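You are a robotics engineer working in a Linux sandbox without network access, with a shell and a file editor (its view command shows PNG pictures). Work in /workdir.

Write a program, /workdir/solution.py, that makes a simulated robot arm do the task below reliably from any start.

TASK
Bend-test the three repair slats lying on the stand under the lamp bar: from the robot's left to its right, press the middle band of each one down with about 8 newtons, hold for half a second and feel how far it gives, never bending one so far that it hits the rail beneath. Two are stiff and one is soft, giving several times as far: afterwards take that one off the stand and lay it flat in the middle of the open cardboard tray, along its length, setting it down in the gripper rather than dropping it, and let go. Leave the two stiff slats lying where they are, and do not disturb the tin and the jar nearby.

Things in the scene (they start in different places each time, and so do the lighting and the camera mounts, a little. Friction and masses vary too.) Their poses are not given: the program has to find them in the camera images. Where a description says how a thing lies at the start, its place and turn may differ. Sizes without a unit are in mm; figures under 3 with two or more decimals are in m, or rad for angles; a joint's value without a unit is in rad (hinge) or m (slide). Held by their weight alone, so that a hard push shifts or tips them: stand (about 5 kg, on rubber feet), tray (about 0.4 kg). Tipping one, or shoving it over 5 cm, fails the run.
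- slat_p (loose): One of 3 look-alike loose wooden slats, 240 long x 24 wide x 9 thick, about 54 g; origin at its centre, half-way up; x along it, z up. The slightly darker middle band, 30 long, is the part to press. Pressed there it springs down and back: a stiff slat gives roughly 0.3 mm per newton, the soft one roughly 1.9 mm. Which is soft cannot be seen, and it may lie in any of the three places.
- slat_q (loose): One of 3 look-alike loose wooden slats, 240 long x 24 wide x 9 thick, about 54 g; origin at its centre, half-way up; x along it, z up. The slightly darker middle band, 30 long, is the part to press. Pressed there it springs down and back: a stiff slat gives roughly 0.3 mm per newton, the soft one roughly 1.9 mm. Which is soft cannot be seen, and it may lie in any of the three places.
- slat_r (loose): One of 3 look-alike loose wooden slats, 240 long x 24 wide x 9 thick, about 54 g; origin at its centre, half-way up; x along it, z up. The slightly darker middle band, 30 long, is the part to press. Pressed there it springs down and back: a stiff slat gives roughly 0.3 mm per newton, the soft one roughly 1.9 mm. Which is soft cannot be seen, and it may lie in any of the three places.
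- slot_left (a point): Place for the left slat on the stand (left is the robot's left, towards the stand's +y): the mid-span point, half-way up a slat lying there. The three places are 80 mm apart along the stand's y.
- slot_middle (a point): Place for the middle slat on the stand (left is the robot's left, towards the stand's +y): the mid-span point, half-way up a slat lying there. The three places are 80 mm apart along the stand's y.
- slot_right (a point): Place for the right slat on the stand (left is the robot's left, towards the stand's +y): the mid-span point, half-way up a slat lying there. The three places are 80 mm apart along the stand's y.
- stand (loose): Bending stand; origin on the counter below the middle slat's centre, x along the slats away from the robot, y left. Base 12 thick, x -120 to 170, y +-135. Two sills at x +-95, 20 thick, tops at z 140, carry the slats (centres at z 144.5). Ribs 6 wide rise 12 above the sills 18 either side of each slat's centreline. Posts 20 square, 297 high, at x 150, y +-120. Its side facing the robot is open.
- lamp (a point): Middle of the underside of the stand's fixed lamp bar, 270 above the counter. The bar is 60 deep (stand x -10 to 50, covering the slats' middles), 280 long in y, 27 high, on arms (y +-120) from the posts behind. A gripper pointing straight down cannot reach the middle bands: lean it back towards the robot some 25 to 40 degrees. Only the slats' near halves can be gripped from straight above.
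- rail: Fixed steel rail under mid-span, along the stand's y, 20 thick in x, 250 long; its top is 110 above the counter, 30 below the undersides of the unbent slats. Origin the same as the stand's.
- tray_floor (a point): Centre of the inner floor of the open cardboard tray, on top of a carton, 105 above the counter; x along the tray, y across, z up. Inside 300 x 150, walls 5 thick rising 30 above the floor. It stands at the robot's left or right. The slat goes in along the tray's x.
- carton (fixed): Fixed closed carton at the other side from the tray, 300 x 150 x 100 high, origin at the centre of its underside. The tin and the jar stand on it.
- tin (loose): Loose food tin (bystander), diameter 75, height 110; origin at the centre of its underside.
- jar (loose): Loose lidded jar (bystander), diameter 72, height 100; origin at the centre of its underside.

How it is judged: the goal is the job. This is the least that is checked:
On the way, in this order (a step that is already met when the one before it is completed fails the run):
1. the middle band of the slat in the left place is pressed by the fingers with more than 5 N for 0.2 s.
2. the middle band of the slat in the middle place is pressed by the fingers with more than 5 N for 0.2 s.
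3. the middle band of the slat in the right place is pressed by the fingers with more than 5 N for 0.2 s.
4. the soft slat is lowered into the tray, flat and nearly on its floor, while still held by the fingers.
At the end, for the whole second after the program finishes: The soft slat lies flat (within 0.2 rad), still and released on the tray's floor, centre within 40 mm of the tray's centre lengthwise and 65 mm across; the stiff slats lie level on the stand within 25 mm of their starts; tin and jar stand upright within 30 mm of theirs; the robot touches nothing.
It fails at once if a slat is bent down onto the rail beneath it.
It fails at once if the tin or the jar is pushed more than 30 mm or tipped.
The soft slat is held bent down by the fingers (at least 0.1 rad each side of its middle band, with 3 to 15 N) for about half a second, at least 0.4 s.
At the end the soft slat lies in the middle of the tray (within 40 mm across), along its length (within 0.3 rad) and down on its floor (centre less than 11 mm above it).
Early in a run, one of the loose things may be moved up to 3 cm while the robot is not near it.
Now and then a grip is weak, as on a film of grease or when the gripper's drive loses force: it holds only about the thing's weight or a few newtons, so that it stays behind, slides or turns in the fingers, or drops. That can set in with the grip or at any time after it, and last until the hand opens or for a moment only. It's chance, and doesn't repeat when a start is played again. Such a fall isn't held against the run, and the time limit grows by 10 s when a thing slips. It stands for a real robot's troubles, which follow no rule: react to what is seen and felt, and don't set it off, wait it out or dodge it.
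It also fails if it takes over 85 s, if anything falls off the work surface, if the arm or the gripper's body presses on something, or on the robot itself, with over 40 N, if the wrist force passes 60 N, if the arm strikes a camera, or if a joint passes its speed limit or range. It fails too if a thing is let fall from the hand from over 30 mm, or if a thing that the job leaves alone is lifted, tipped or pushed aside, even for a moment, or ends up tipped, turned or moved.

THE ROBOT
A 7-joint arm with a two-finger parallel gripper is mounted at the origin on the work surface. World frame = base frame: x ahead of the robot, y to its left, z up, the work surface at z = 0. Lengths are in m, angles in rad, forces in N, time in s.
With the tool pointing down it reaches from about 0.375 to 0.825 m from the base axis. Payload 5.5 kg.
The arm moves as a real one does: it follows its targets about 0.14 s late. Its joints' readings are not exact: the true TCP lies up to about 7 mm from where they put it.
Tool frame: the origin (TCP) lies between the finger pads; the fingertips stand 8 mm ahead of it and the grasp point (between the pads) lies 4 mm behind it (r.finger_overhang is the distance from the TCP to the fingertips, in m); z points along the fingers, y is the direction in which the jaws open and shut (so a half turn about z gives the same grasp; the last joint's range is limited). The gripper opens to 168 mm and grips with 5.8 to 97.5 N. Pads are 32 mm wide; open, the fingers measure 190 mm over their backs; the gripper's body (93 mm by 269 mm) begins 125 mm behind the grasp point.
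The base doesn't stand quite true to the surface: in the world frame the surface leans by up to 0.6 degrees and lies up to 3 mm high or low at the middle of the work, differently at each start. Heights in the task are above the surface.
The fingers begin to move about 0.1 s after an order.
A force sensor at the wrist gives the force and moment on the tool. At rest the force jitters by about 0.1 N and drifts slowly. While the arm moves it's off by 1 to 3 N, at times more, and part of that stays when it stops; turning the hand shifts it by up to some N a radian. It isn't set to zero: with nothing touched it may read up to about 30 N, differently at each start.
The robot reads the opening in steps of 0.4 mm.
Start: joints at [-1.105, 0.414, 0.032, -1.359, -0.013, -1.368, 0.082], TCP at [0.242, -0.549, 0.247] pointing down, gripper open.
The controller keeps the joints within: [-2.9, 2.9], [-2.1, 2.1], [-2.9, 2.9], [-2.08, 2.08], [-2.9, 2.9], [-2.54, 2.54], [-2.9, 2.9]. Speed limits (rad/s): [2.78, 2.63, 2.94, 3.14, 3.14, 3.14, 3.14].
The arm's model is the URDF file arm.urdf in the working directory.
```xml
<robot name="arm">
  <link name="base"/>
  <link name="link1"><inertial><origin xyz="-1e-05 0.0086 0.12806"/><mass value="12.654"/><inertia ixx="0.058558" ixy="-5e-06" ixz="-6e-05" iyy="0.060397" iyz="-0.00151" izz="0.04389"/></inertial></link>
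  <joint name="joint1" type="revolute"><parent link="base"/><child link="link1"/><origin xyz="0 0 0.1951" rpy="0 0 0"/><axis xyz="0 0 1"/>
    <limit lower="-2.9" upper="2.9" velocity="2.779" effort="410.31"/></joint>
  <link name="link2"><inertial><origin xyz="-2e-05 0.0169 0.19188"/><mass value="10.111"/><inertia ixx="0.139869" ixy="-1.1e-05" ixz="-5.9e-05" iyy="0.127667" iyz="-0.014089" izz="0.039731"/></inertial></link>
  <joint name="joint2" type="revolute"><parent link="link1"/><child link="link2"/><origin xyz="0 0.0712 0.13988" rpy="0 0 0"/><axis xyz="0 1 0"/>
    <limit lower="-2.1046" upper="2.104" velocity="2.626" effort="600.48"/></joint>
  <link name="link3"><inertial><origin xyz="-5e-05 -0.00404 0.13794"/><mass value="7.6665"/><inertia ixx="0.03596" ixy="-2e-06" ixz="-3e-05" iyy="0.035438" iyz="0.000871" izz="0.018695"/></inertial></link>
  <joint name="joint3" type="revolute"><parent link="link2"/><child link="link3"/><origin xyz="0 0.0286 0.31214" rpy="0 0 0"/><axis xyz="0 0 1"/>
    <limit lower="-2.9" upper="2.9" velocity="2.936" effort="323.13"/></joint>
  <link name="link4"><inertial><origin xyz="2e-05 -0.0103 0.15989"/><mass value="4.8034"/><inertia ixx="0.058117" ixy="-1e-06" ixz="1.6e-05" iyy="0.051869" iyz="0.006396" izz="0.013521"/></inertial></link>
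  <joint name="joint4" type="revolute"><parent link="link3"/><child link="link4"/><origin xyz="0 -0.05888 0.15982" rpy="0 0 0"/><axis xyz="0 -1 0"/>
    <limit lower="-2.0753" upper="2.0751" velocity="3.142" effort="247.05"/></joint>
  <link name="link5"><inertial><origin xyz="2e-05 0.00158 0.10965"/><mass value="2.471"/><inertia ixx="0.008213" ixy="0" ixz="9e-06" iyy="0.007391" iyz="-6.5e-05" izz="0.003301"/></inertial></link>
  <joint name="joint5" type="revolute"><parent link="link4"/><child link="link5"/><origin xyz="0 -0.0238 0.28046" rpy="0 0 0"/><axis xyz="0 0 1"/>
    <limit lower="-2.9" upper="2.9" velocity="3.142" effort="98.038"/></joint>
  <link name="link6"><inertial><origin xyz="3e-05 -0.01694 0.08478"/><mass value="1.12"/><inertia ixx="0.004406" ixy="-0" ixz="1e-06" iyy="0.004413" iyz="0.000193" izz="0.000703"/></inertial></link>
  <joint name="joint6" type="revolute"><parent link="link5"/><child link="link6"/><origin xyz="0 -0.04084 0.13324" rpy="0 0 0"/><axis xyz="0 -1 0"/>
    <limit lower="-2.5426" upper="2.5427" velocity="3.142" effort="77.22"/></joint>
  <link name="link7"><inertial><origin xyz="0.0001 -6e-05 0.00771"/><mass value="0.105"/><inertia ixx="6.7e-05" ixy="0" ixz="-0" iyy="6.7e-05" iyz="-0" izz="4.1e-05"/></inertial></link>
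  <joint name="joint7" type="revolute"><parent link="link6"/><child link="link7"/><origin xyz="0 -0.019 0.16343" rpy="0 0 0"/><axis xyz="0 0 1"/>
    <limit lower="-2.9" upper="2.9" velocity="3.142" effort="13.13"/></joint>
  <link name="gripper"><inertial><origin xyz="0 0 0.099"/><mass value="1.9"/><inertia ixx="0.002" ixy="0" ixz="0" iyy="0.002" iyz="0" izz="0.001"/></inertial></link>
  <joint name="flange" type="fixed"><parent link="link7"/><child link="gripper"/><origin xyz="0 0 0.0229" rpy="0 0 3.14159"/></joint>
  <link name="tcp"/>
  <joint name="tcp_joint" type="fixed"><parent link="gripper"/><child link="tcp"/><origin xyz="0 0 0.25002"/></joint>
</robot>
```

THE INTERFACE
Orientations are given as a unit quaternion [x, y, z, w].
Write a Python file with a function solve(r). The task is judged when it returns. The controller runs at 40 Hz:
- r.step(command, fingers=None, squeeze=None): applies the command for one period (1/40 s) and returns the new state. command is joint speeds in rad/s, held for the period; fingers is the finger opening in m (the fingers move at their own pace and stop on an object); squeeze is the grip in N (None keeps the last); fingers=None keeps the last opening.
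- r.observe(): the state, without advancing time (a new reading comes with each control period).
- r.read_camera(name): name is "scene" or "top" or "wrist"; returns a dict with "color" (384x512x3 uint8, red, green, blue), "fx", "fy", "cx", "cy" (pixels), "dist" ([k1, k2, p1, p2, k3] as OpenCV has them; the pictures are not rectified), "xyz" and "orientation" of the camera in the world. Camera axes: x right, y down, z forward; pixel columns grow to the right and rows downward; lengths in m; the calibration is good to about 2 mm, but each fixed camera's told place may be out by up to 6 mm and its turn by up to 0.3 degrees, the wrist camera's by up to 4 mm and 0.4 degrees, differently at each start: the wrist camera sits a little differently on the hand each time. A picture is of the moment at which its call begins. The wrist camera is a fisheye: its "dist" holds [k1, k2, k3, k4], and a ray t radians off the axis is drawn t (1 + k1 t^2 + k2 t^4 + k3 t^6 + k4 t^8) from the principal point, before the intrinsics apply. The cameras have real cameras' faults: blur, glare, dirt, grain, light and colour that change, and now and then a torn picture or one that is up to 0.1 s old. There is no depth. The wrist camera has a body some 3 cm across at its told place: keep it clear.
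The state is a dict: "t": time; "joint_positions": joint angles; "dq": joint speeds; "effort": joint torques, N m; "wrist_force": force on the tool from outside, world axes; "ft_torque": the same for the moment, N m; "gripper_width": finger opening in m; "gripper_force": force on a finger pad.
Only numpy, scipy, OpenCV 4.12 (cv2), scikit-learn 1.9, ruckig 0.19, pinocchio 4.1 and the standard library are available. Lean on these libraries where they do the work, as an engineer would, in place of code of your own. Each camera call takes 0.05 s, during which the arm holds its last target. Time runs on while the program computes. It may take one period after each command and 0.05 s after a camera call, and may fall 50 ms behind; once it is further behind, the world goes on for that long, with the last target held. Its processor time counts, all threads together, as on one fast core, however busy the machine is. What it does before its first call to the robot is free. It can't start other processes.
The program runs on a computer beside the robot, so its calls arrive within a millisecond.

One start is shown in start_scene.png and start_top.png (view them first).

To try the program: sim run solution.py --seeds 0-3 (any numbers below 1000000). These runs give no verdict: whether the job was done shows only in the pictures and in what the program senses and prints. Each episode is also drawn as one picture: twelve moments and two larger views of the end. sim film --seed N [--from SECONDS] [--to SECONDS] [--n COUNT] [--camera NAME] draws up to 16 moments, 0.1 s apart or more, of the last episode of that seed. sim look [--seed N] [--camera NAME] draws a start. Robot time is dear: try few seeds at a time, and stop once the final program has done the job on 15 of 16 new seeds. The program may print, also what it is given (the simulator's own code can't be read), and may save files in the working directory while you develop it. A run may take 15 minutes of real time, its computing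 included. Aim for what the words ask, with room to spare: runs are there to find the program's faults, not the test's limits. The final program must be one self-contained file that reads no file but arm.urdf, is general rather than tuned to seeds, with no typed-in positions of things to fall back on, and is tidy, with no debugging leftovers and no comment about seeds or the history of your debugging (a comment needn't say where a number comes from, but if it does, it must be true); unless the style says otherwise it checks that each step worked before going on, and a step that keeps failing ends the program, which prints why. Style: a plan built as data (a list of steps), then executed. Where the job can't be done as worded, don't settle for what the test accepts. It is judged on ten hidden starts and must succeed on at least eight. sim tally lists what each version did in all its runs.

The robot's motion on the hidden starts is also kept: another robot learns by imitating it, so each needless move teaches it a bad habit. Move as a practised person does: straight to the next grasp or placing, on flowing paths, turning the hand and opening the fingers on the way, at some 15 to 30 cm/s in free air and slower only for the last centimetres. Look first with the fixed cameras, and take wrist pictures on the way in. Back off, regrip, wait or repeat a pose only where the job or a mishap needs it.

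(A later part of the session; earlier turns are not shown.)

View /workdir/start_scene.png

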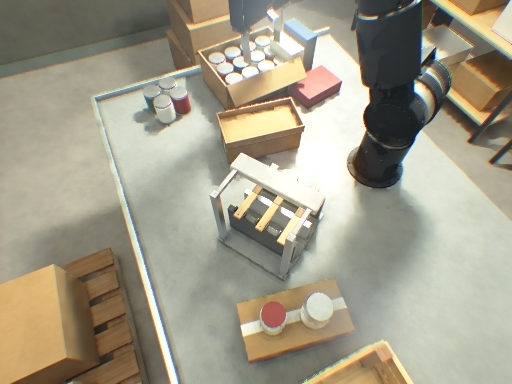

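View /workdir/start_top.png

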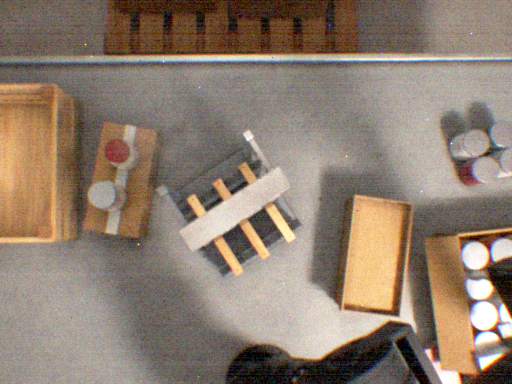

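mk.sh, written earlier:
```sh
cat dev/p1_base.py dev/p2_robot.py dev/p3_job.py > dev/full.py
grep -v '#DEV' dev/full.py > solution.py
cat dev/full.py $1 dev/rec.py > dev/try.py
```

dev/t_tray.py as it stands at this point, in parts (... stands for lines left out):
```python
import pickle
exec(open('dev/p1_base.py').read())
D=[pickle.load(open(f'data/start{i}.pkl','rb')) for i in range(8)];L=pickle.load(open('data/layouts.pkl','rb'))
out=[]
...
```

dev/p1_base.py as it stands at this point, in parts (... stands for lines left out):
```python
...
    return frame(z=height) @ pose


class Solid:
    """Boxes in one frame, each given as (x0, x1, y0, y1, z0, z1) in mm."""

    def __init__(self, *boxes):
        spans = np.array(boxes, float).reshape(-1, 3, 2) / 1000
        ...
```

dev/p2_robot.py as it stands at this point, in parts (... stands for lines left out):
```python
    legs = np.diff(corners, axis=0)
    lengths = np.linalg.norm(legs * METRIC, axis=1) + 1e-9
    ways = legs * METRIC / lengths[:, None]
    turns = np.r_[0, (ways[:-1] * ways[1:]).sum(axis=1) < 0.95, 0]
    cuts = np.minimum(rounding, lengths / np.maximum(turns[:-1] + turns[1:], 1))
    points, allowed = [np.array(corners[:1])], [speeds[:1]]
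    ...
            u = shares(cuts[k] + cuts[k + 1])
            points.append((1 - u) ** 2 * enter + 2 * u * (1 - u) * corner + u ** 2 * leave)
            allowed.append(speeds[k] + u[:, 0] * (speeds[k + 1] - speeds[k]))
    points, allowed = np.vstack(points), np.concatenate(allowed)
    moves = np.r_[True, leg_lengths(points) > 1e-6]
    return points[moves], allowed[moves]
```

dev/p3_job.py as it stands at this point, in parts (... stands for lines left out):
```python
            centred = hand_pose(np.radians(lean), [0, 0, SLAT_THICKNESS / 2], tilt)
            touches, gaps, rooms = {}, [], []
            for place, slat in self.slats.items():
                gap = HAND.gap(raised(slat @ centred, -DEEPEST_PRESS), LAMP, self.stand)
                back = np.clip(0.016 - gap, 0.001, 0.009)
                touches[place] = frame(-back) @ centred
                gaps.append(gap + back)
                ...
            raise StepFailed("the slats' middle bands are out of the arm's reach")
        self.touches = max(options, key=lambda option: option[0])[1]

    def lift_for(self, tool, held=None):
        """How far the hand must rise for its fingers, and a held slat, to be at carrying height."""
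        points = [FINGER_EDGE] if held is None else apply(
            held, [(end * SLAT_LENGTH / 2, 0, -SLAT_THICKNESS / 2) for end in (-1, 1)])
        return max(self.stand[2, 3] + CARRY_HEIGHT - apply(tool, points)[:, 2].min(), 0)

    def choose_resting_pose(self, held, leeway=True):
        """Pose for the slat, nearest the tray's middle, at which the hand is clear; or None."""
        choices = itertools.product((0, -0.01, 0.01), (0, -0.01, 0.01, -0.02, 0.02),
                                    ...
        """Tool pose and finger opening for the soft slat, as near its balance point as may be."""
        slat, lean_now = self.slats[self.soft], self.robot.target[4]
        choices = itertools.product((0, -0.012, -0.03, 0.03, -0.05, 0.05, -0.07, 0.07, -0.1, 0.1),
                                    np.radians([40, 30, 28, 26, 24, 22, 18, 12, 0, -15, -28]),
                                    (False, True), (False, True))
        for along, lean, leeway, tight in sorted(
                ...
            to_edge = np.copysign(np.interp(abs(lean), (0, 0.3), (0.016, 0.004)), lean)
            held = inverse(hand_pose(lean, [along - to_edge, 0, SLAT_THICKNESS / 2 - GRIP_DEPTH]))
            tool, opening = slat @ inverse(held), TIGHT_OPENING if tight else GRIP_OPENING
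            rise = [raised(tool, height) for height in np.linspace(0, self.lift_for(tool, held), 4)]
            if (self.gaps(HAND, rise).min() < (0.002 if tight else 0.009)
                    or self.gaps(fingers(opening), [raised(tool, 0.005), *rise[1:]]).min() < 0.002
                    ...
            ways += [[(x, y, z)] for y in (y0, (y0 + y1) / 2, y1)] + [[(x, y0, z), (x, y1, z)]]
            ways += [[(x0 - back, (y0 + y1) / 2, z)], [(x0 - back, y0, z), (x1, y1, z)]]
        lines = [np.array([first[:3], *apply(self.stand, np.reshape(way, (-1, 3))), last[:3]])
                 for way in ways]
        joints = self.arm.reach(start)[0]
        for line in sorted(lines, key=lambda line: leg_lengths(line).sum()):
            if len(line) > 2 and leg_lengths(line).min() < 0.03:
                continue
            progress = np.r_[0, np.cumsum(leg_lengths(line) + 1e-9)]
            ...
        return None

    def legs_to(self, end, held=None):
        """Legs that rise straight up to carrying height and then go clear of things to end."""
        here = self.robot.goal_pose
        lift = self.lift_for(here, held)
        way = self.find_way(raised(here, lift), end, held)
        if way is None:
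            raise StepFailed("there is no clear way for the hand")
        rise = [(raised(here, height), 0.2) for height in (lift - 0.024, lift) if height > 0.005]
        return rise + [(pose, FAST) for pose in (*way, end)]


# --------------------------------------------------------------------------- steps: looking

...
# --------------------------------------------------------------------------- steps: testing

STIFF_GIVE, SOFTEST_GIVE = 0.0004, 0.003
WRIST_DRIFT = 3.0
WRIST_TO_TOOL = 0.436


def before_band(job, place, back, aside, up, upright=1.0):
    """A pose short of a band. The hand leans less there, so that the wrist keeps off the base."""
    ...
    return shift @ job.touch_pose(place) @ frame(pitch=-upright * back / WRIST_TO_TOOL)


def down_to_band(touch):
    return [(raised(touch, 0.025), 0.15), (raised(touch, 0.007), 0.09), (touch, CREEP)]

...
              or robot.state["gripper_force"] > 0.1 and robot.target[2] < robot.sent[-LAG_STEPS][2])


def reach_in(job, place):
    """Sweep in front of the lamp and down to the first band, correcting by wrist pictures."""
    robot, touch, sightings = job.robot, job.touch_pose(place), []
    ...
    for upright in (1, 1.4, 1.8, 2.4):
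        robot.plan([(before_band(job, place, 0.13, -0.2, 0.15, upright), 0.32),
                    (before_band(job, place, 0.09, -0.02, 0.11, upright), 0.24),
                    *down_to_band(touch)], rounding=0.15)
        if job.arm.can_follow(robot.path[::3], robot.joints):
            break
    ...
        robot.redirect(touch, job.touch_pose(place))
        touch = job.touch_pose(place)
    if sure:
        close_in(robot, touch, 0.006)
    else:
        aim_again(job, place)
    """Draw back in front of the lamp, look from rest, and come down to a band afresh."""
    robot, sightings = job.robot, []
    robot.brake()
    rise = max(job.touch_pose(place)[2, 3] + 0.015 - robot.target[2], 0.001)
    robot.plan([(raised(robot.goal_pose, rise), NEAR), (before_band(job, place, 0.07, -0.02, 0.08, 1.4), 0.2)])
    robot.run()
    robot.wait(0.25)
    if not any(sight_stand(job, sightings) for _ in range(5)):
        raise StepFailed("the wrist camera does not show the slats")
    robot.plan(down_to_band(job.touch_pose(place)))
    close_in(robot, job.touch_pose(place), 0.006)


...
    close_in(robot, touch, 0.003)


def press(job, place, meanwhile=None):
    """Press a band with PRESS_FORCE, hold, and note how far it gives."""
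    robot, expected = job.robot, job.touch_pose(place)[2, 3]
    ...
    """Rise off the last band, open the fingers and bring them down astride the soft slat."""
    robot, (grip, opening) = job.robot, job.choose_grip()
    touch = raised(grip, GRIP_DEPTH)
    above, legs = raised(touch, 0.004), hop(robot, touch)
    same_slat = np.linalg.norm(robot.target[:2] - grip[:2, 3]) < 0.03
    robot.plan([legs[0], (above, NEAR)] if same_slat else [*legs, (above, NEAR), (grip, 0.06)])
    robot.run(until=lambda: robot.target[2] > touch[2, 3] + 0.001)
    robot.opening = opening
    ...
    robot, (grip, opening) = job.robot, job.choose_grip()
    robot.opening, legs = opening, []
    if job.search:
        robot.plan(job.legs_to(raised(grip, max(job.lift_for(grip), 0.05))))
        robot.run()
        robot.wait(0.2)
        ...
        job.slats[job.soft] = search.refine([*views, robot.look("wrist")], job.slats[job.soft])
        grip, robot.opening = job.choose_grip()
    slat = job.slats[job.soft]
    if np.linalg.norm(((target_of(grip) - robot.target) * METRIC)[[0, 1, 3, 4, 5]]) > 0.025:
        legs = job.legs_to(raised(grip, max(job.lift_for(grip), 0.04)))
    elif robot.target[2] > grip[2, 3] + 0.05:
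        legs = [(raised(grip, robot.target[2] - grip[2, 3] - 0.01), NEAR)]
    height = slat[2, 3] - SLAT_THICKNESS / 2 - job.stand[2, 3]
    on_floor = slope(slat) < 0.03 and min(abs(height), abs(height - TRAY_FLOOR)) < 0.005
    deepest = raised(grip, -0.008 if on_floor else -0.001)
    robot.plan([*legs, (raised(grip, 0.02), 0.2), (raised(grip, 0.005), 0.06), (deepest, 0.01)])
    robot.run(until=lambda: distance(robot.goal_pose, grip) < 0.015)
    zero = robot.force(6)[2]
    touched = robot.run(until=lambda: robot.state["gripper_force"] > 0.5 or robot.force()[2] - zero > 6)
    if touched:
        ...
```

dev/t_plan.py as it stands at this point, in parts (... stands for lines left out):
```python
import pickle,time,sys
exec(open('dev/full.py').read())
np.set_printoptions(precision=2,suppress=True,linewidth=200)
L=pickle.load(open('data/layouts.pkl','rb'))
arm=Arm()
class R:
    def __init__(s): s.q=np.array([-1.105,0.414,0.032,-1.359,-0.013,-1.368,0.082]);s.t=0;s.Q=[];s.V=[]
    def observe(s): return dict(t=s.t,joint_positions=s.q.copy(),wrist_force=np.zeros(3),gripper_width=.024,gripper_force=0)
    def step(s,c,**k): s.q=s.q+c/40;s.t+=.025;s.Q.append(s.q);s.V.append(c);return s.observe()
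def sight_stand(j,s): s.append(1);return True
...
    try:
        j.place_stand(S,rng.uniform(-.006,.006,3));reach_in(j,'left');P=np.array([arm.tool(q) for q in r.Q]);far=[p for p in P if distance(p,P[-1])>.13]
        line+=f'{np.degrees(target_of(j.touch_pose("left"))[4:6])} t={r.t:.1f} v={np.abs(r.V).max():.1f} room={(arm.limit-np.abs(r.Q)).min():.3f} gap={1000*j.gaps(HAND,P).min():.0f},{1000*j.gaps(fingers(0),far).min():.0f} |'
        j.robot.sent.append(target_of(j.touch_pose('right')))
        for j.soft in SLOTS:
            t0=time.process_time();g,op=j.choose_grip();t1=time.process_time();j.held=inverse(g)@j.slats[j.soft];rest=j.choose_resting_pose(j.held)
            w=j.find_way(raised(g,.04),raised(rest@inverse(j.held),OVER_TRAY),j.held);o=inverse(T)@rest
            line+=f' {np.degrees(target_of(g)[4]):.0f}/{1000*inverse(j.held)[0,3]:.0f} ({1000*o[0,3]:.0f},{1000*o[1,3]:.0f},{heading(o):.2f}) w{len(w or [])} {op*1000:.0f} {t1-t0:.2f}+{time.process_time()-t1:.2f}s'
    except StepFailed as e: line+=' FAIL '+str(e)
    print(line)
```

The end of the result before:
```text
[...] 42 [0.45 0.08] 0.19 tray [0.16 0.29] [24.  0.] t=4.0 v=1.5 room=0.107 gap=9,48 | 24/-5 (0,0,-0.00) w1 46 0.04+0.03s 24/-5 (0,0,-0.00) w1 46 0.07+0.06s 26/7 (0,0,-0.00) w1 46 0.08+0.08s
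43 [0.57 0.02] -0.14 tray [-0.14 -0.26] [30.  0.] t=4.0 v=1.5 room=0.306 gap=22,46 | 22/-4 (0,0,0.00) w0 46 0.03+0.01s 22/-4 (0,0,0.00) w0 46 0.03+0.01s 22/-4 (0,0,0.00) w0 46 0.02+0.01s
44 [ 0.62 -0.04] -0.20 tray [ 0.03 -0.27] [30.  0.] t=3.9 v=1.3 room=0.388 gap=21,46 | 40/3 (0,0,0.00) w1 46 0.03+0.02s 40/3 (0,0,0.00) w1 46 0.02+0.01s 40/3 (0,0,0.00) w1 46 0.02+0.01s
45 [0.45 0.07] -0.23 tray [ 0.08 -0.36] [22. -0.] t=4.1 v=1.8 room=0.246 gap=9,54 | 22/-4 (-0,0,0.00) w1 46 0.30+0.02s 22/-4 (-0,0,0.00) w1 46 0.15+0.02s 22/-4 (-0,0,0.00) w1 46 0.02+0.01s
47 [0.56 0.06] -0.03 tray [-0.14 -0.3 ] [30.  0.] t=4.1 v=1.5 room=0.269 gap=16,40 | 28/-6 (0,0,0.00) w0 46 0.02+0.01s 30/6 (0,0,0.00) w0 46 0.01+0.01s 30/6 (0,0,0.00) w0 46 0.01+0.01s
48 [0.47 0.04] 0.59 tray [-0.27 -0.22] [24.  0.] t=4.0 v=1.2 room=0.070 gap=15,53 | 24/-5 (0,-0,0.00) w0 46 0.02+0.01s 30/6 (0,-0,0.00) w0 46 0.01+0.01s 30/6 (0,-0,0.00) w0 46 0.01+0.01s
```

```bash
cd /workdir; python3 - <<'E'
s=open('dev/p1_base.py').read()
s=s.replace('''

class Solid:''','''

def withdrawn(tool, height):
    """A tool pose drawn back along the fingers until it is `height` higher."""
    return tool @ frame(z=height / tool[2, 2])


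class Solid:''',1)
open('dev/p1_base.py','w').write(s)
s=open('dev/p2_robot.py').read()
a=s.index("    turns = np.r_");b=s.index("    points, allowed = np.vstack")
s=s[:a]+'''    turns = np.r_[0, np.arccos((ways[:-1] * ways[1:]).sum(axis=1).clip(-1, 1)), 0]
    turns[turns < 0.15] = 0
    # The corners at the two ends of a leg share it in proportion to how sharp they are.
    per_turn = lengths / np.maximum(turns[:-1] + turns[1:], 1e-9)
    points, allowed = [np.array(corners[:1])], [speeds[:1]]
    for k, corner in enumerate(corners[1:]):
        start, before = points[-1][-1], min(rounding, per_turn[k] * turns[k + 1])
        enter = corner - legs[k] * before / lengths[k]
        points.append(start + shares(np.linalg.norm((enter - start) * METRIC)) * (enter - start))
        allowed.append(np.full(len(points[-1]), speeds[k]))
        if turns[k + 1]:
            after = min(rounding, per_turn[k + 1] * turns[k + 1])
            leave, u = corner + legs[k + 1] * after / lengths[k + 1], shares(before + after)
            points.append((1 - u) ** 2 * enter + 2 * u * (1 - u) * corner + u ** 2 * leave)
            allowed.append(speeds[k] + u[:, 0] * (speeds[k + 1] - speeds[k]))
'''+s[b:]
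open('dev/p2_robot.py','w').write(s)

s=open('dev/p3_job.py').read()
s=s.replace('''                gap = HAND.gap(raised(slat @ centred, -DEEPEST_PRESS), LAMP, self.stand)
''','''                stroke = [raised(slat @ centred, height) for height in (0.006, -DEEPEST_PRESS)]
                gap = min(solid.gap(stroke, LAMP, self.stand) for solid in (HAND, fingers(0)))
''')
a=s.index("    def lift_for");b=s.index("    def choose_resting_pose")
s=s[:a]+'''    def lifted(self, tool, held=None, least=0.0):
        """The tool raised until fingers and slat are at carrying height, and kept off the lamp."""
        points = [FINGER_EDGE] if held is None else apply(
            held, [(end * SLAT_LENGTH / 2, 0, -SLAT_THICKNESS / 2) for end in (-1, 1)])
        lift = max(self.stand[2, 3] + CARRY_HEIGHT - apply(tool, points)[:, 2].min(), least)
        gap = min(solid.gap(raised(tool, lift), LAMP, self.stand) for solid in (HAND, fingers(GRIP_OPENING)))
        back = np.clip(0.014 - gap, 0, lift / 2)
        return frame(*self.stand[:3, :3] @ [-back, 0, lift]) @ tool

'''+s[b:]
s=s.replace("rise = [raised(tool, height) for height in np.linspace(0, self.lift_for(tool, held), 4)]","rise = np.linspace(tool, self.lifted(tool, held), 4)")
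s=s.replace("np.radians([40, 30,","np.radians([30,")
a=s.index("        here = self.robot.goal_pose\n        lift");b=s.index("        return rise + [")
s=s[:a]+'''        here = self.robot.goal_pose
        lifted = self.lifted(here, held)
        way, lift = self.find_way(lifted, end, held), distance(lifted, here)
        if way is None:
            raise StepFailed("there is no clear way for the hand")
        # Only the last of the rise is rounded off, when the slat is clear of the ribs.
        rise = [(here + (lifted - here) * height / lift, 0.2) for height in (lift - 0.024, lift)
                if height > 0.005]
'''+s[b:]
s=s.replace("Legs that rise straight up to","Legs that rise to")
s=s.replace("key=lambda line: leg_lengths(line).sum()):\n            if len(line) > 2 and leg_lengths(line).min() < 0.03:\n                continue\n","key=lambda line: leg_lengths(line).sum()):\n")
s=s.replace('''                 for way in ways]
''','''                 for way in dict.fromkeys(map(tuple, ways))]
        lines = [line for line in lines if len(line) == 2 or leg_lengths(line).min() > 0.03]
''')
a=s.index("def down_to_band");b=s.index("def reach_in")
s=s[:a]+'''def down_to_band(touch, doubt):
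    """Legs along the fingers, which keeps them off the lamp, to `doubt` above a band."""
    hover = raised(touch, doubt)
    return [(withdrawn(hover, 0.02), 0.16), (withdrawn(hover, 0.001), NEAR), (withdrawn(hover, -0.003), CREEP)]


def close_in(robot, touch, remaining):
    """Follow the queued move until it is within `remaining` of a band, or the pads meet it."""
    robot.run(until=lambda: distance(robot.goal_pose, touch) < remaining or (
        robot.state["gripper_force"] > 0.1 and robot.target[2] < robot.sent[-LAG_STEPS][2]))


'''+s[b:]
s=s.replace("*down_to_band(touch)], rounding","*down_to_band(touch, SEEN_HEIGHT)], rounding").replace("close_in(robot, touch, 0.006)","close_in(robot, touch, SEEN_HEIGHT)")
s=s.replace("robot.plan(down_to_band(job.touch_pose(place)))","robot.plan(down_to_band(job.touch_pose(place), SEEN_HEIGHT))").replace("job.touch_pose(place), 0.006)","job.touch_pose(place), SEEN_HEIGHT)")
s=s.replace("WRIST_DRIFT = 3.0\n","WRIST_DRIFT = 3.0\n# How far out a band's height may be when it is known by sight, and from its neighbour's touch.\nSEEN_HEIGHT, FELT_HEIGHT = 0.005, 0.0025\n")
s=s.replace("job.touch_pose(place)[2, 3] + 0.015 - robot.target[2], 0.001)","job.touch_pose(place)[2, 3] + 0.005 - robot.target[2], 0.001)")
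a=s.index("def hop(");b=s.index("def press(")
s=s[:a]+'''def off_band(robot, touch):
    """Legs that let the pressed slat up, to the height of a touching pose, and draw back."""
    clear = raised(robot.goal_pose, touch[2, 3] + 0.002 - robot.target[2])
    return [(clear, NEAR), (withdrawn(clear, 0.02), 0.2)]


def move_over(job, place):
    """Hop to just above the next band."""
    robot, touch = job.robot, job.touch_pose(place)
    robot.plan(off_band(robot, touch) + down_to_band(touch, FELT_HEIGHT))
    close_in(robot, touch, FELT_HEIGHT)


'''+s[b:]
s=s.replace("(withdrawn(hover, 0.02), 0.16)","(withdrawn(hover, 0.02), 0.18)")
s=s.replace('''    above, legs = raised(touch, 0.004), hop(robot, touch)
''','''    above, legs = withdrawn(touch, 0.004), off_band(robot, touch)
''').replace("[*legs, (above, NEAR), (grip, 0.06)])","[*legs, (withdrawn(touch, 0.022), 0.2), (above, NEAR), (grip, 0.06)])")
s=s.replace("    robot.plan([legs[0], (above, NEAR)] if same_slat else [*legs, (withdrawn(touch, 0.022), 0.2), (above, NEAR), (grip, 0.06)])","""    across = [legs[0]] if same_slat else [*legs, (withdrawn(touch, 0.022), 0.2)]
    robot.plan([*across, (above, NEAR)] + ([] if same_slat else [(grip, 0.06)]))""")
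s=s.replace("above, legs = withdrawn(touch, 0.004), off_band","above, legs = withdrawn(grip, GRIP_DEPTH + 0.004), off_band").replace("(withdrawn(touch, 0.022), 0.2)]","(withdrawn(above, 0.018), 0.2)]")
s=s.replace("job.legs_to(raised(grip, max(job.lift_for(grip), 0.05)))","job.legs_to(job.lifted(grip, least=0.04))")
a=s.index("    if np.linalg.norm(((target_of(grip)");b=s.index("    height = slat[2, 3] - SLAT_THICKNESS")
s=s[:a]+'''    above = job.lifted(grip, least=0.04)
    if np.linalg.norm(((target_of(above) - robot.target) * METRIC)[[0, 1, 3, 4, 5]]) > 0.025:
        legs = job.legs_to(above)
'''+s[b:]
s=s.replace("    robot.plan([*legs, (raised(grip, 0.02), 0.2), (raised(grip, 0.005), 0.06), (deepest, 0.01)])\n    robot.run(until=lambda: distance(robot.goal_pose, grip) < 0.015)\n","""    near, slow = (grip + (above - grip) * part / distance(above, grip) for part in (0.02, 0.006))
    if distance(robot.goal_pose, grip) > 0.025:
        legs.append((near, 0.2))
    robot.plan([*legs, (slow, 0.06), (raised(grip, 0.003), 0.015), (deepest, 0.01)])
    robot.run(until=lambda: distance(robot.goal_pose, grip) < 0.02)
""")
open('dev/p3_job.py','w').write(s)
s=open('dev/t_plan.py').read()
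s=s.replace("w=j.find_way(raised(g,.04)","w=j.find_way(j.lifted(g,j.held)")
s=s.replace("        j.robot.sent.append(target_of(j.touch_pose('right')))\n        for j.soft in SLOTS:\n","""        def goto(p): j.robot.sent.append(target_of(p));j.robot.joints=r.q=arm.reach(p)[0];j.robot.state=r.observe();r.Q.clear();r.V.clear()
        def lamp(w):
            P=np.array([arm.tool(q) for q in r.Q]);return f'L{1000*min(s.gap(P,LAMP,S) for s in (HAND,fingers(w))):.0f}'
        line+=lamp(0);t=r.t
        goto(raised(j.touch_pose('left'),-.004));move_over(j,'middle');line+=' hop '+lamp(0)+f' {r.t-t:.2f}s |'
        for j.soft in SLOTS:
            goto(raised(j.touch_pose('right'),-.004))
""").replace("{time.process_time()-t1:.2f}s'","'\n            reach_for_soft(j);line+=lamp(op);r.Q.clear();t=r.t;plan_landing(j,True);j.robot.run(until=lambda:j.robot.target[2]<.13);line+=lamp(.024)+f' {r.t-t:.1f}s v{np.abs(r.V).max():.1f};'")
s=s.replace("gripper_width=.024","gripper_width=.025")
open('dev/t_plan.py','w').write(s)
E
sh dev/mk.sh; OMP_NUM_THREADS=1 python3 dev/t_plan.py 2 | cut -c1-300; python3 -c "
import pickle,numpy as np;S,T,C=pickle.load(open('data/layouts.pkl','rb'))[26];print((np.linalg.inv(S)@C).round(3))"
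```

```text
0 [ 0.55 -0.01] -0.26 tray [-0.27  0.33] [30.  0.] t=3.7 v=1.6 room=0.275 gap=20,45 |L16 hop L17 1.00s | 30/6 (0,0,0.00) w0 46 0.01+L18L18 2.2s v0.7; 30/6 (0,0,0.00) w0 46 0.01+L18L21 2.4s v0.8; 30/6 (0,0,0.00) w0 46 0.01+L20L18 2.6s v1.0;
1 [0.63 0.11] 0.32 tray [-0.13  0.32] [30. -0.] t=4.1 v=1.2 room=0.345 gap=26,51 |L21 hop L20 1.00s | 30/6 (0,0,0.00) w0 46 0.01+L18L20 1.9s v1.4; 30/6 (0,0,0.00) w0 46 0.01+L18L19 2.1s v1.3; 30/6 (0,0,0.00) w0 46 0.01+L20L17 2.4s v1.2;
2 [0.56 0.06] 0.13 tray [-0.1  -0.33] [30.  0.] t=3.9 v=1.3 room=0.212 gap=21,46 |L17 hop L17 1.00s | 30/6 (0,0,0.00) w0 46 0.01+L19L18 2.4s v0.9; 30/6 (0,0,0.00) w0 46 0.01+L19L17 2.1s v0.8; 30/6 (0,0,0.00) w0 46 0.01+L21L18 1.8s v0.7;
3 [0.5  0.06] 0.30 tray [-0.02  0.31] [28.  0.] t=3.9 v=1.3 room=0.084 gap=19,49 |L16 hop L17 1.00s | 28/6 (0,0,0.00) w0 46 0.01+L16L13 1.8s v1.7; 28/6 (0,0,0.00) w0 46 0.01+L18L13 2.0s v1.6; 28/6 (0,0,0.00) w0 46 0.01+L20L13 2.3s v1.5;
4 [0.53 0.04] 0.18 tray [-0.07  0.26] [30.  0.] t=3.8 v=1.3 room=0.142 gap=20,45 |L16 hop L17 1.00s | 30/6 (0,-0,-0.00) w0 46 0.01+L19L16 1.6s v1.2; 30/6 (0,-0,-0.00) w0 46 0.01+L20L17 1.9s v1.1; 30/6 (0,-0,-0.00) w0 46 0.01+L22L18 2.1s v1.1;
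5 [0.67 0.01] 0.15 tray [-0.32 -0.3 ] [30.  0.] t=3.9 v=1.2 room=0.429 gap=20,45 |L16 hop L18 1.00s | 30/6 (0,0,0.00) w0 46 0.01+L21L18 2.7s v0.9; 30/6 (0,0,0.00) w0 46 0.01+L22L21 2.4s v0.8; 30/6 (0,0,0.00) w0 46 0.01+L24L22 2.3s v0.7;
6 [ 0.54 -0.05] 0.19 tray [-0.14 -0.26] [30.  0.] t=3.6 v=1.2 room=0.134 gap=20,44 |L16 hop L17 1.00s | 30/6 (0,0,0.00) w0 46 0.01+L18L17 2.2s v0.9; 30/6 (0,0,0.00) w0 46 0.01+L18L17 2.0s v0.8; 30/6 (0,0,0.00) w0 46 0.01+L20L18 1.7s v0.7;
7 [ 0.5  -0.03] 0.13 tray [-0.08  0.35] [30. -0.] t=3.6 v=1.3 room=0.059 gap=20,45 |L16 hop L17 1.00s | 30/6 (0,0,-0.00) w0 46 0.01+L18L17 1.9s v1.4; 30/6 (0,0,-0.00) w0 46 0.01+L18L16 2.2s v1.4; 30/6 (0,0,-0.00) w1 46 0.01+L21L16 2.6s v1.4;
8 [0.71 0.03] -0.08 tray [-0.18 -0.39] [30.  0.] t=4.0 v=1.2 room=0.601 gap=20,44 |L16 hop L17 1.00s | 30/6 (0,0,-0.00) w0 46 0.01+L18L17 2.7s v0.9; 30/6 (0,0,-0.00) w0 46 0.01+L18L18 2.4s v0.9; 30/6 (0,0,-0.00) w0 46 0.01+L20L18 2.2s v0.9;
9 [ 0.64 -0.02] 0.19 tray [-0.08  0.42] [30.  0.] t=3.8 v=1.2 room=0.354 gap=24,37 |L19 hop L21 1.00s | 30/6 (0,0,0.00) w0 46 0.01+L23L18 2.2s v1.1; 30/6 (0,0,0.00) w0 46 0.01+L23L18 2.4s v1.0; 30/6 (0,0,0.00) w0 46 0.01+L25L18 2.7s v1.0;
10 [0.62 0.01] -0.27 tray [-0.28  0.29] [30. -0.] t=3.8 v=1.4 room=0.445 gap=20,44 |L16 hop L17 1.00s | 30/6 (-0,0,0.00) w0 46 0.01+L19L17 2.1s v0.6; 30/6 (-0,0,0.00) w0 46 0.01+L19L17 2.3s v0.7; 30/6 (-0,0,0.00) w0 46 0.01+L21L20 2.5s v0.8;
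11 [0.67 0.02] 0.12 tray [-0.14 -0.26] [30.  0.] t=3.9 v=1.2 room=0.455 gap=20,45 |L16 hop L17 1.00s | 30/6 (0,0,-0.00) w0 46 0.01+L20L17 2.2s v0.7; 30/6 (0,0,-0.00) w0 46 0.01+L21L19 1.9s v0.7; 30/6 (0,0,-0.00) w0 46 0.01+L23L21 1.7s v0.6;
12 [ 0.64 -0.11] -0.25 tray [-0.21 -0.27] [30. -0.] t=3.6 v=1.3 room=0.433 gap=21,45 |L16 hop L18 1.00s | 30/6 (0,0,-0.00) w0 46 0.01+L22L18 2.4s v1.1; 30/6 (0,0,-0.00) w0 46 0.01+L23L21 2.1s v1.1; 30/6 (0,0,-0.00) w0 46 0.01+L25L22 1.9s v1.1;
13 [ 0.59 -0.01] 0.20 tray [-0.07 -0.27] [30. -0.] t=3.8 v=1.2 room=0.240 gap=21,46 |L17 hop L18 1.00s | 30/6 (0,0,0.00) w0 46 0.01+L18L17 2.1s v0.8; 30/6 (0,0,0.00) w0 46 0.01+L18L18 1.9s v0.8; 30/6 (0,0,0.00) w0 46 0.01+L20L18 1.6s v0.7;
14 [ 0.61 -0.03] -0.43 tray [-0.09 -0.38] [30.  0.] t=3.7 v=1.5 room=0.481 gap=20,44 |L16 hop L17 1.00s | 30/6 (0,0,0.00) w0 46 0.01+L18L16 2.6s v1.3; 30/6 (0,0,0.00) w0 46 0.01+L18L17 2.3s v1.4; 30/6 (0,0,0.00) w0 46 0.01+L20L17 2.1s v1.5;
15 [0.6  0.02] 0.03 tray [-0.12 -0.31] [30.  0.] t=3.8 v=1.3 room=0.293 gap=24,48 |L19 hop L17 1.00s | 30/6 (0,0,0.00) w0 46 0.01+L18L19 2.3s v0.8; 30/6 (0,0,0.00) w0 46 0.01+L18L17 2.1s v0.8; 30/6 (0,0,0.00) w0 46 0.01+L20L18 1.8s v0.7;
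16 [ 0.63 -0.06] -0.62 tray [-0.02 -0.33] [30.  0.] t=3.7 v=1.5 room=0.491 gap=20,45 |L16 hop L17 1.00s | 30/6 (0,0,0.00) w1 46 0.02+L18L15 2.4s v1.4; 30/6 (0,0,0.00) w1 46 0.02+L20L15 2.1s v1.5; 30/6 (0,0,0.00) w0 46 0.01+L25L14 1.9s v1.6;
17 [ 0.54 -0.06] 0.00 tray [-0.22 -0.22] [30.  0.] t=3.6 v=1.3 room=0.161 gap=20,44 |L16 hop L17 1.00s | 26/7 (0,0,0.00) w0 46 0.01+L10L10 2.2s v1.1; 26/7 (0,0,0.00) w0 46 0.01+L18L18 2.0s v1.0; 26/7 (0,0,0.00) w0 46 0.01+L19L18 1.8s v0.8;
18 [0.52 0.01] -0.21 tray [ 0.02 -0.27] [30.  0.] t=3.8 v=1.5 room=0.209 gap=23,47 |L18 hop L20 1.00s | 30/6 (0,0,-0.00) w1 46 0.01+L19L17 2.2s v1.4; 30/6 (0,0,-0.00) w1 46 0.01+L19L19 1.9s v1.4; 30/6 (0,0,-0.00) w1 46 0.01+L21L13 1.6s v1.3;
19 [ 0.56 -0.08] -0.58 tray [-0.25  0.42] [30.  0.] t=3.6 v=1.7 room=0.385 gap=26,51 |L21 hop L21 1.00s | 30/6 (0,0,-0.00) w0 46 0.01+L21L21 2.5s v0.6; 30/6 (0,0,-0.00) w0 46 0.01+L21L20 2.7s v0.6; 30/6 (0,0,-0.00) w0 46 0.01+L23L20 2.9s v0.6;
20 [ 0.49 -0.07] 0.04 tray [-0.14 -0.23] [28.  0.] t=3.5 v=1.3 room=0.070 gap=19,48 |L16 hop L17 1.00s | 28/6 (0,0,0.00) w0 46 0.01+L17L16 2.1s v1.2; 28/6 (0,0,0.00) w0 46 0.01+L17L18 1.9s v1.0; 28/6 (0,0,0.00) w0 46 0.01+L14L14 1.6s v0.8;
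21 [0.6  0.02] -0.34 tray [-0.19  0.3 ] [30. -0.] t=3.8 v=1.5 room=0.428 gap=24,39 |L19 hop L18 1.00s | 30/6 (-0,0,0.00) w0 46 0.01+L18L21 1.9s v0.6; 30/6 (-0,0,0.00) w0 46 0.01+L18L18 2.2s v0.6; 30/6 (-0,0,0.00) w0 46 0.01+L20L17 2.4s v0.7;
22 [ 0.63 -0.08] -0.29 tray [-0.17 -0.27] [30.  0.] t=3.6 v=1.3 room=0.434 gap=21,45 |L17 hop L17 1.00s | 30/6 (0,-0,-0.00) w0 46 0.01+L17L19 2.3s v1.1; 30/6 (0,-0,-0.00) w0 46 0.01+L17L18 2.0s v1.2; 30/6 (0,-0,-0.00) w0 46 0.01+L19L17 1.8s v1.2;
23 [ 0.7  -0.14] -0.04 tray [-0.32 -0.19] [30.  0.] t=3.6 v=1.2 room=0.526 gap=26,50 |L21 hop L17 1.00s | 30/6 (0,0,-0.00) w0 46 0.01+L18L22 2.4s v0.8; 30/6 (0,0,-0.00) w0 46 0.01+L18L17 2.2s v0.8; 30/6 (0,0,-0.00) w0 46 0.01+L20L19 2.1s v0.8;
24 [ 0.55 -0.1 ] -0.34 tray [-0.34  0.38] [30. -0.] t=3.5 v=1.5 room=0.275 gap=20,45 |L16 hop L18 1.00s | 30/6 (0,-0,-0.00) w0 46 0.01+L18L19 2.5s v0.8; 30/6 (0,-0,-0.00) w0 46 0.01+L18L20 2.7s v0.9; 30/6 (0,-0,-0.00) w0 46 0.01+L21L19 2.9s v1.0;
25 [0.62 0.08] -0.11 tray [ 0.04 -0.47] [30.  0.] t=4.0 v=1.4 room=0.438 gap=21,44 |L16 hop L17 1.00s | 30/6 (0,0,0.00) w1 46 0.02+L19L16 2.9s v0.9; 30/6 (0,0,0.00) w1 46 0.01+L19L11 2.6s v0.9; 30/6 (0,0,0.00) w1 46 0.01+L21L13 2.3s v0.9;
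26 [0.53 0.14] 0.23 tray [-0.07 -0.4 ] [30.  0.] t=4.1 v=1.5 room=0.208 gap=20,45 |L16 hop L17 1.00s | FAIL there is no grip on the slat that the hand can get to
27 [0.47 0.04] -0.17 tray [-0.04 -0.38] [24.  0.] t=3.8 v=1.6 room=0.182 gap=17,57 |L16 hop L13 1.00s | 24/7 (0,0,0.00) w0 46 0.01+L12L12 2.6s v1.4; 26/7 (0,0,0.00) w0 46 0.01+L13L13 2.3s v1.5; 24/7 (0,0,0.00) w0 46 0.01+L11L11 2.0s v1.4;
28 [0.48 0.02] 0.52 tray [0.12 0.38] [26.  0.] t=3.8 v=1.2 room=0.073 gap=14,48 |L12 hop L13 1.00s | 24/-5 (0,-0,0.00) w1 46 0.17+L16L12 2.2s v1.9; 22/-4 (0,-0,0.00) w1 46 0.77+L14L14 2.5s v2.0; 22/-4 (0,-0,0.00) w1 46 1.19+L19L16 2.7s v1.8;
29 [ 0.52 -0.08] -0.08 tray [-0.14 -0.28] [30.  0.] t=3.5 v=1.3 room=0.133 gap=20,44 |L16 hop L17 1.00s | 30/6 (0,0,0.00) w0 46 0.01+L17L17 2.3s v1.2; 30/6 (0,0,0.00) w0 46 0.01+L17L20 2.0s v1.1; 30/6 (0,0,0.00) w0 46 0.01+L18L16 1.8s v1.0;
30 [0.65 0.04] 0.25 tray [-0.18  0.3 ] [30.  0.] t=4.0 v=1.1 room=0.380 gap=20,44 |L16 hop L18 1.00s | 30/6 (0,0,-0.00) w0 46 0.01+L18L18 1.9s v1.2; 30/6 (0,0,-0.00) w0 46 0.01+L18L19 2.1s v1.2; 30/6 (0,0,-0.00) w0 46 0.01+L20L18 2.4s v1.2;
31 [0.58 0.03] 0.20 tray [-0.2  -0.22] [30. -0.] t=3.8 v=1.2 room=0.231 gap=20,45 |L16 hop L17 1.00s | 28/6 (0,0,0.00) w0 46 0.01+L18L16 2.2s v0.8; 28/6 (0,0,0.00) w0 46 0.01+L17L16 2.0s v0.6; 28/6 (0,0,0.00) w0 46 0.01+L16L16 1.8s v0.4;
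32 [ 0.66 -0.11] -0.02 tray [-0.11 -0.23] [30. -0.] t=3.6 v=1.2 room=0.429 gap=25,50 |L20 hop L19 1.00s | 30/6 (0,0,0.00) w0 46 0.01+L18L19 2.1s v0.7; 30/6 (0,0,0.00) w0 46 0.01+L18L19 1.8s v0.6; 30/6 (0,0,0.00) w0 46 0.01+L20L19 1.5s v0.5;
33 [ 0.48 -0.06] 0.32 tray [-0.22 -0.22] [26.  0.] t=3.5 v=1.3 room=0.076 gap=16,50 |L13 hop L12 1.00s | 26/7 (0,0,0.00) w0 46 0.01+L11L11 2.2s v1.1; 28/6 (0,0,0.00) w0 46 0.01+L13L13 2.0s v0.9; 26/7 (0,0,0.00) w0 46 0.01+L16L16 1.8s v0.7;
34 [ 0.54 -0.06] -0.43 tray [-0.16  0.44] [30. -0.] t=3.6 v=1.7 room=0.282 gap=23,47 |L18 hop L17 1.00s | 30/6 (0,-0,-0.00) w0 46 0.01+L17L19 2.4s v0.7; 30/6 (0,-0,-0.00) w0 46 0.01+L17L17 2.6s v0.7; 30/6 (0,-0,-0.00) w0 46 0.01+L18L16 2.9s v0.6;
35 [0.46 0.1 ] 0.19 tray [0.07 0.26] [26.  0.] t=4.0 v=1.4 room=0.093 gap=16,52 |L14 hop L15 1.00s | 26/7 (0,20,-0.08) w1 46 0.04+L11L12 2.0s v1.1; 26/7 (0,20,-0.08) w1 46 0.05+L13L14 2.4s v1.2; 28/6 (0,20,-0.08) w1 46 0.06+L14L14 2.6s v1.3;
36 [0.7  0.02] -0.06 tray [-0.37  0.26] [30.  0.] t=3.9 v=1.2 room=0.558 gap=25,49 |L20 hop L21 1.00s | 30/6 (-0,0,0.00) w0 46 0.01+L22L22 2.3s v0.9; 30/6 (-0,0,0.00) w0 46 0.01+L22L21 2.5s v0.9; 30/6 (-0,0,0.00) w0 46 0.01+L25L22 2.7s v0.9;
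37 [0.53 0.11] 0.25 tray [-0.16 -0.32] [30. -0.] t=4.0 v=1.4 room=0.147 gap=26,51 |L21 hop L17 1.00s | 30/6 (0,0,-0.00) w0 46 0.01+L18L20 2.4s v1.1; 30/6 (0,0,-0.00) w0 46 0.01+L18L17 2.2s v1.0; 30/6 (0,0,-0.00) w0 46 0.01+L20L18 1.9s v0.9;
38 [0.54 0.02] -0.05 tray [-0.05 -0.38] [30. -0.] t=3.8 v=1.5 room=0.190 gap=20,44 |L16 hop L18 1.00s | 30/6 (0,0,0.00) w0 46 0.01+L21L15 2.6s v1.0; 30/6 (0,0,0.00) w0 46 0.01+L22L17 2.3s v1.0; 30/6 (0,0,0.00) w0 46 0.01+L25L18 2.0s v0.9;
39 [ 0.58 -0.02] -0.14 tray [-0.02 -0.27] [30.  0.] t=3.7 v=1.4 room=0.295 gap=20,44 |L16 hop L18 1.00s | 30/6 (-0,0,-0.00) w0 46 0.01+L18L14 2.2s v1.0; 30/6 (-0,0,-0.00) w0 46 0.01+L18L15 1.9s v1.0; 30/6 (-0,0,-0.00) w0 46 0.01+L20L15 1.6s v1.0;
40 [ 0.64 -0.02] 0.29 tray [-0.2  -0.21] [30.  0.] t=3.8 v=1.1 room=0.349 gap=21,45 |L17 hop L18 1.00s | 30/6 (-0,0,0.00) w0 46 0.01+L21L19 2.2s v0.7; 30/6 (-0,0,0.00) w0 46 0.01+L21L20 1.9s v0.6; 30/6 (-0,0,0.00) w0 46 0.01+L23L21 1.7s v0.5;
41 [ 0.58 -0.07] -0.27 tray [-0.14  0.27] [30.  0.] t=3.6 v=1.4 room=0.310 gap=20,44 |L16 hop L17 1.00s | 30/6 (-0,0,-0.00) w0 46 0.01+L20L17 1.8s v0.6; 30/6 (-0,0,-0.00) w0 46 0.01+L20L18 2.0s v0.7; 30/6 (-0,0,-0.00) w0 46 0.01+L22L19 2.3s v0.8;
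42 [0.49 0.06] 0.19 tray [0.12 0.32] [30.  0.] t=3.8 v=1.5 room=0.061 gap=20,46 |L16 hop L17 1.00s | 30/6 (0,0,-0.00) w1 46 0.03+L20L12 2.2s v1.3; 30/6 (0,0,-0.00) w1 46 0.03+L20L16 2.5s v1.6; 30/6 (0,0,-0.00) w1 46 0.05+L23L15 2.9s v1.3;
43 [0.57 0.02] -0.14 tray [-0.14 -0.26] [30.  0.] t=3.8 v=1.5 room=0.299 gap=20,45 |L16 hop L17 1.00s | 22/-4 (0,0,0.00) w0 46 0.02+L10L10 2.2s v1.0; 24/7 (0,0,0.00) w0 46 0.01+L13L13 1.9s v0.9; 24/7 (0,0,0.00) w0 46 0.01+L13L13 1.7s v0.9;
44 [ 0.61 -0.02] -0.20 tray [ 0.04 -0.29] [30.  0.] t=3.7 v=1.3 room=0.374 gap=20,45 |L16 hop L17 1.00s | 30/6 (0,0,0.00) w1 46 0.03+L17L12 2.4s v1.0; 30/6 (0,0,0.00) w1 46 0.02+L17L11 2.2s v0.9; 30/6 (0,0,0.00) w1 46 0.01+L18L12 1.9s v0.9;
45 [0.46 0.07] -0.23 tray [ 0.07 -0.36] [22. -0.] t=3.9 v=1.6 room=0.256 gap=9,53 |L9 hop L9 0.98s | 22/-4 (-0,0,0.00) w1 46 0.58+L14L16 2.5s v1.7; 24/7 (-0,0,0.00) w1 46 0.04+L12L12 2.6s v1.7; 24/7 (-0,0,0.00) w1 46 0.01+L14L12 2.0s v1.7;
46 [0.6  0.01] -0.10 tray [ 0.03 -0.32] [30.  0.] t=3.8 v=1.4 room=0.321 gap=25,50 |L20 hop L21 1.00s | 30/6 (0,0,0.00) w1 46 0.03+L23L12 2.5s v0.8; 30/6 (0,0,0.00) w1 46 0.02+L23L12 2.3s v0.8; 30/6 (0,0,0.00) w1 46 0.02+L25L13 2.0s v0.8;
47 [0.56 0.04] -0.03 tray [-0.14 -0.28] [30.  0.] t=3.8 v=1.4 room=0.238 gap=23,49 |L19 hop L18 1.00s | 30/6 (0,0,0.00) w0 46 0.01+L19L19 2.3s v1.2; 30/6 (0,0,0.00) w0 46 0.01+L19L18 2.0s v1.1; 30/6 (0,0,0.00) w0 46 0.01+L21L19 1.8s v1.0;
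48 [0.46 0.07] 0.59 tray [-0.28 -0.26] [22.  0.] t=3.9 v=1.2 room=0.086 gap=10,53 |L10 hop L7 0.98s | 24/7 (0,-0,0.00) w0 46 0.01+L10L10 2.5s v1.0; 26/7 (0,-0,0.00) w0 46 0.01+L12L12 2.3s v0.7; 24/7 (0,-0,0.00) w0 46 0.01+L12L12 2.1s v0.6;
[[ 0.97   0.243  0.    -0.044]
 [-0.243  0.97   0.    -0.4  ]
 [ 0.     0.     1.     0.   ]
 [ 0.     0.     0.     1.   ]]
```

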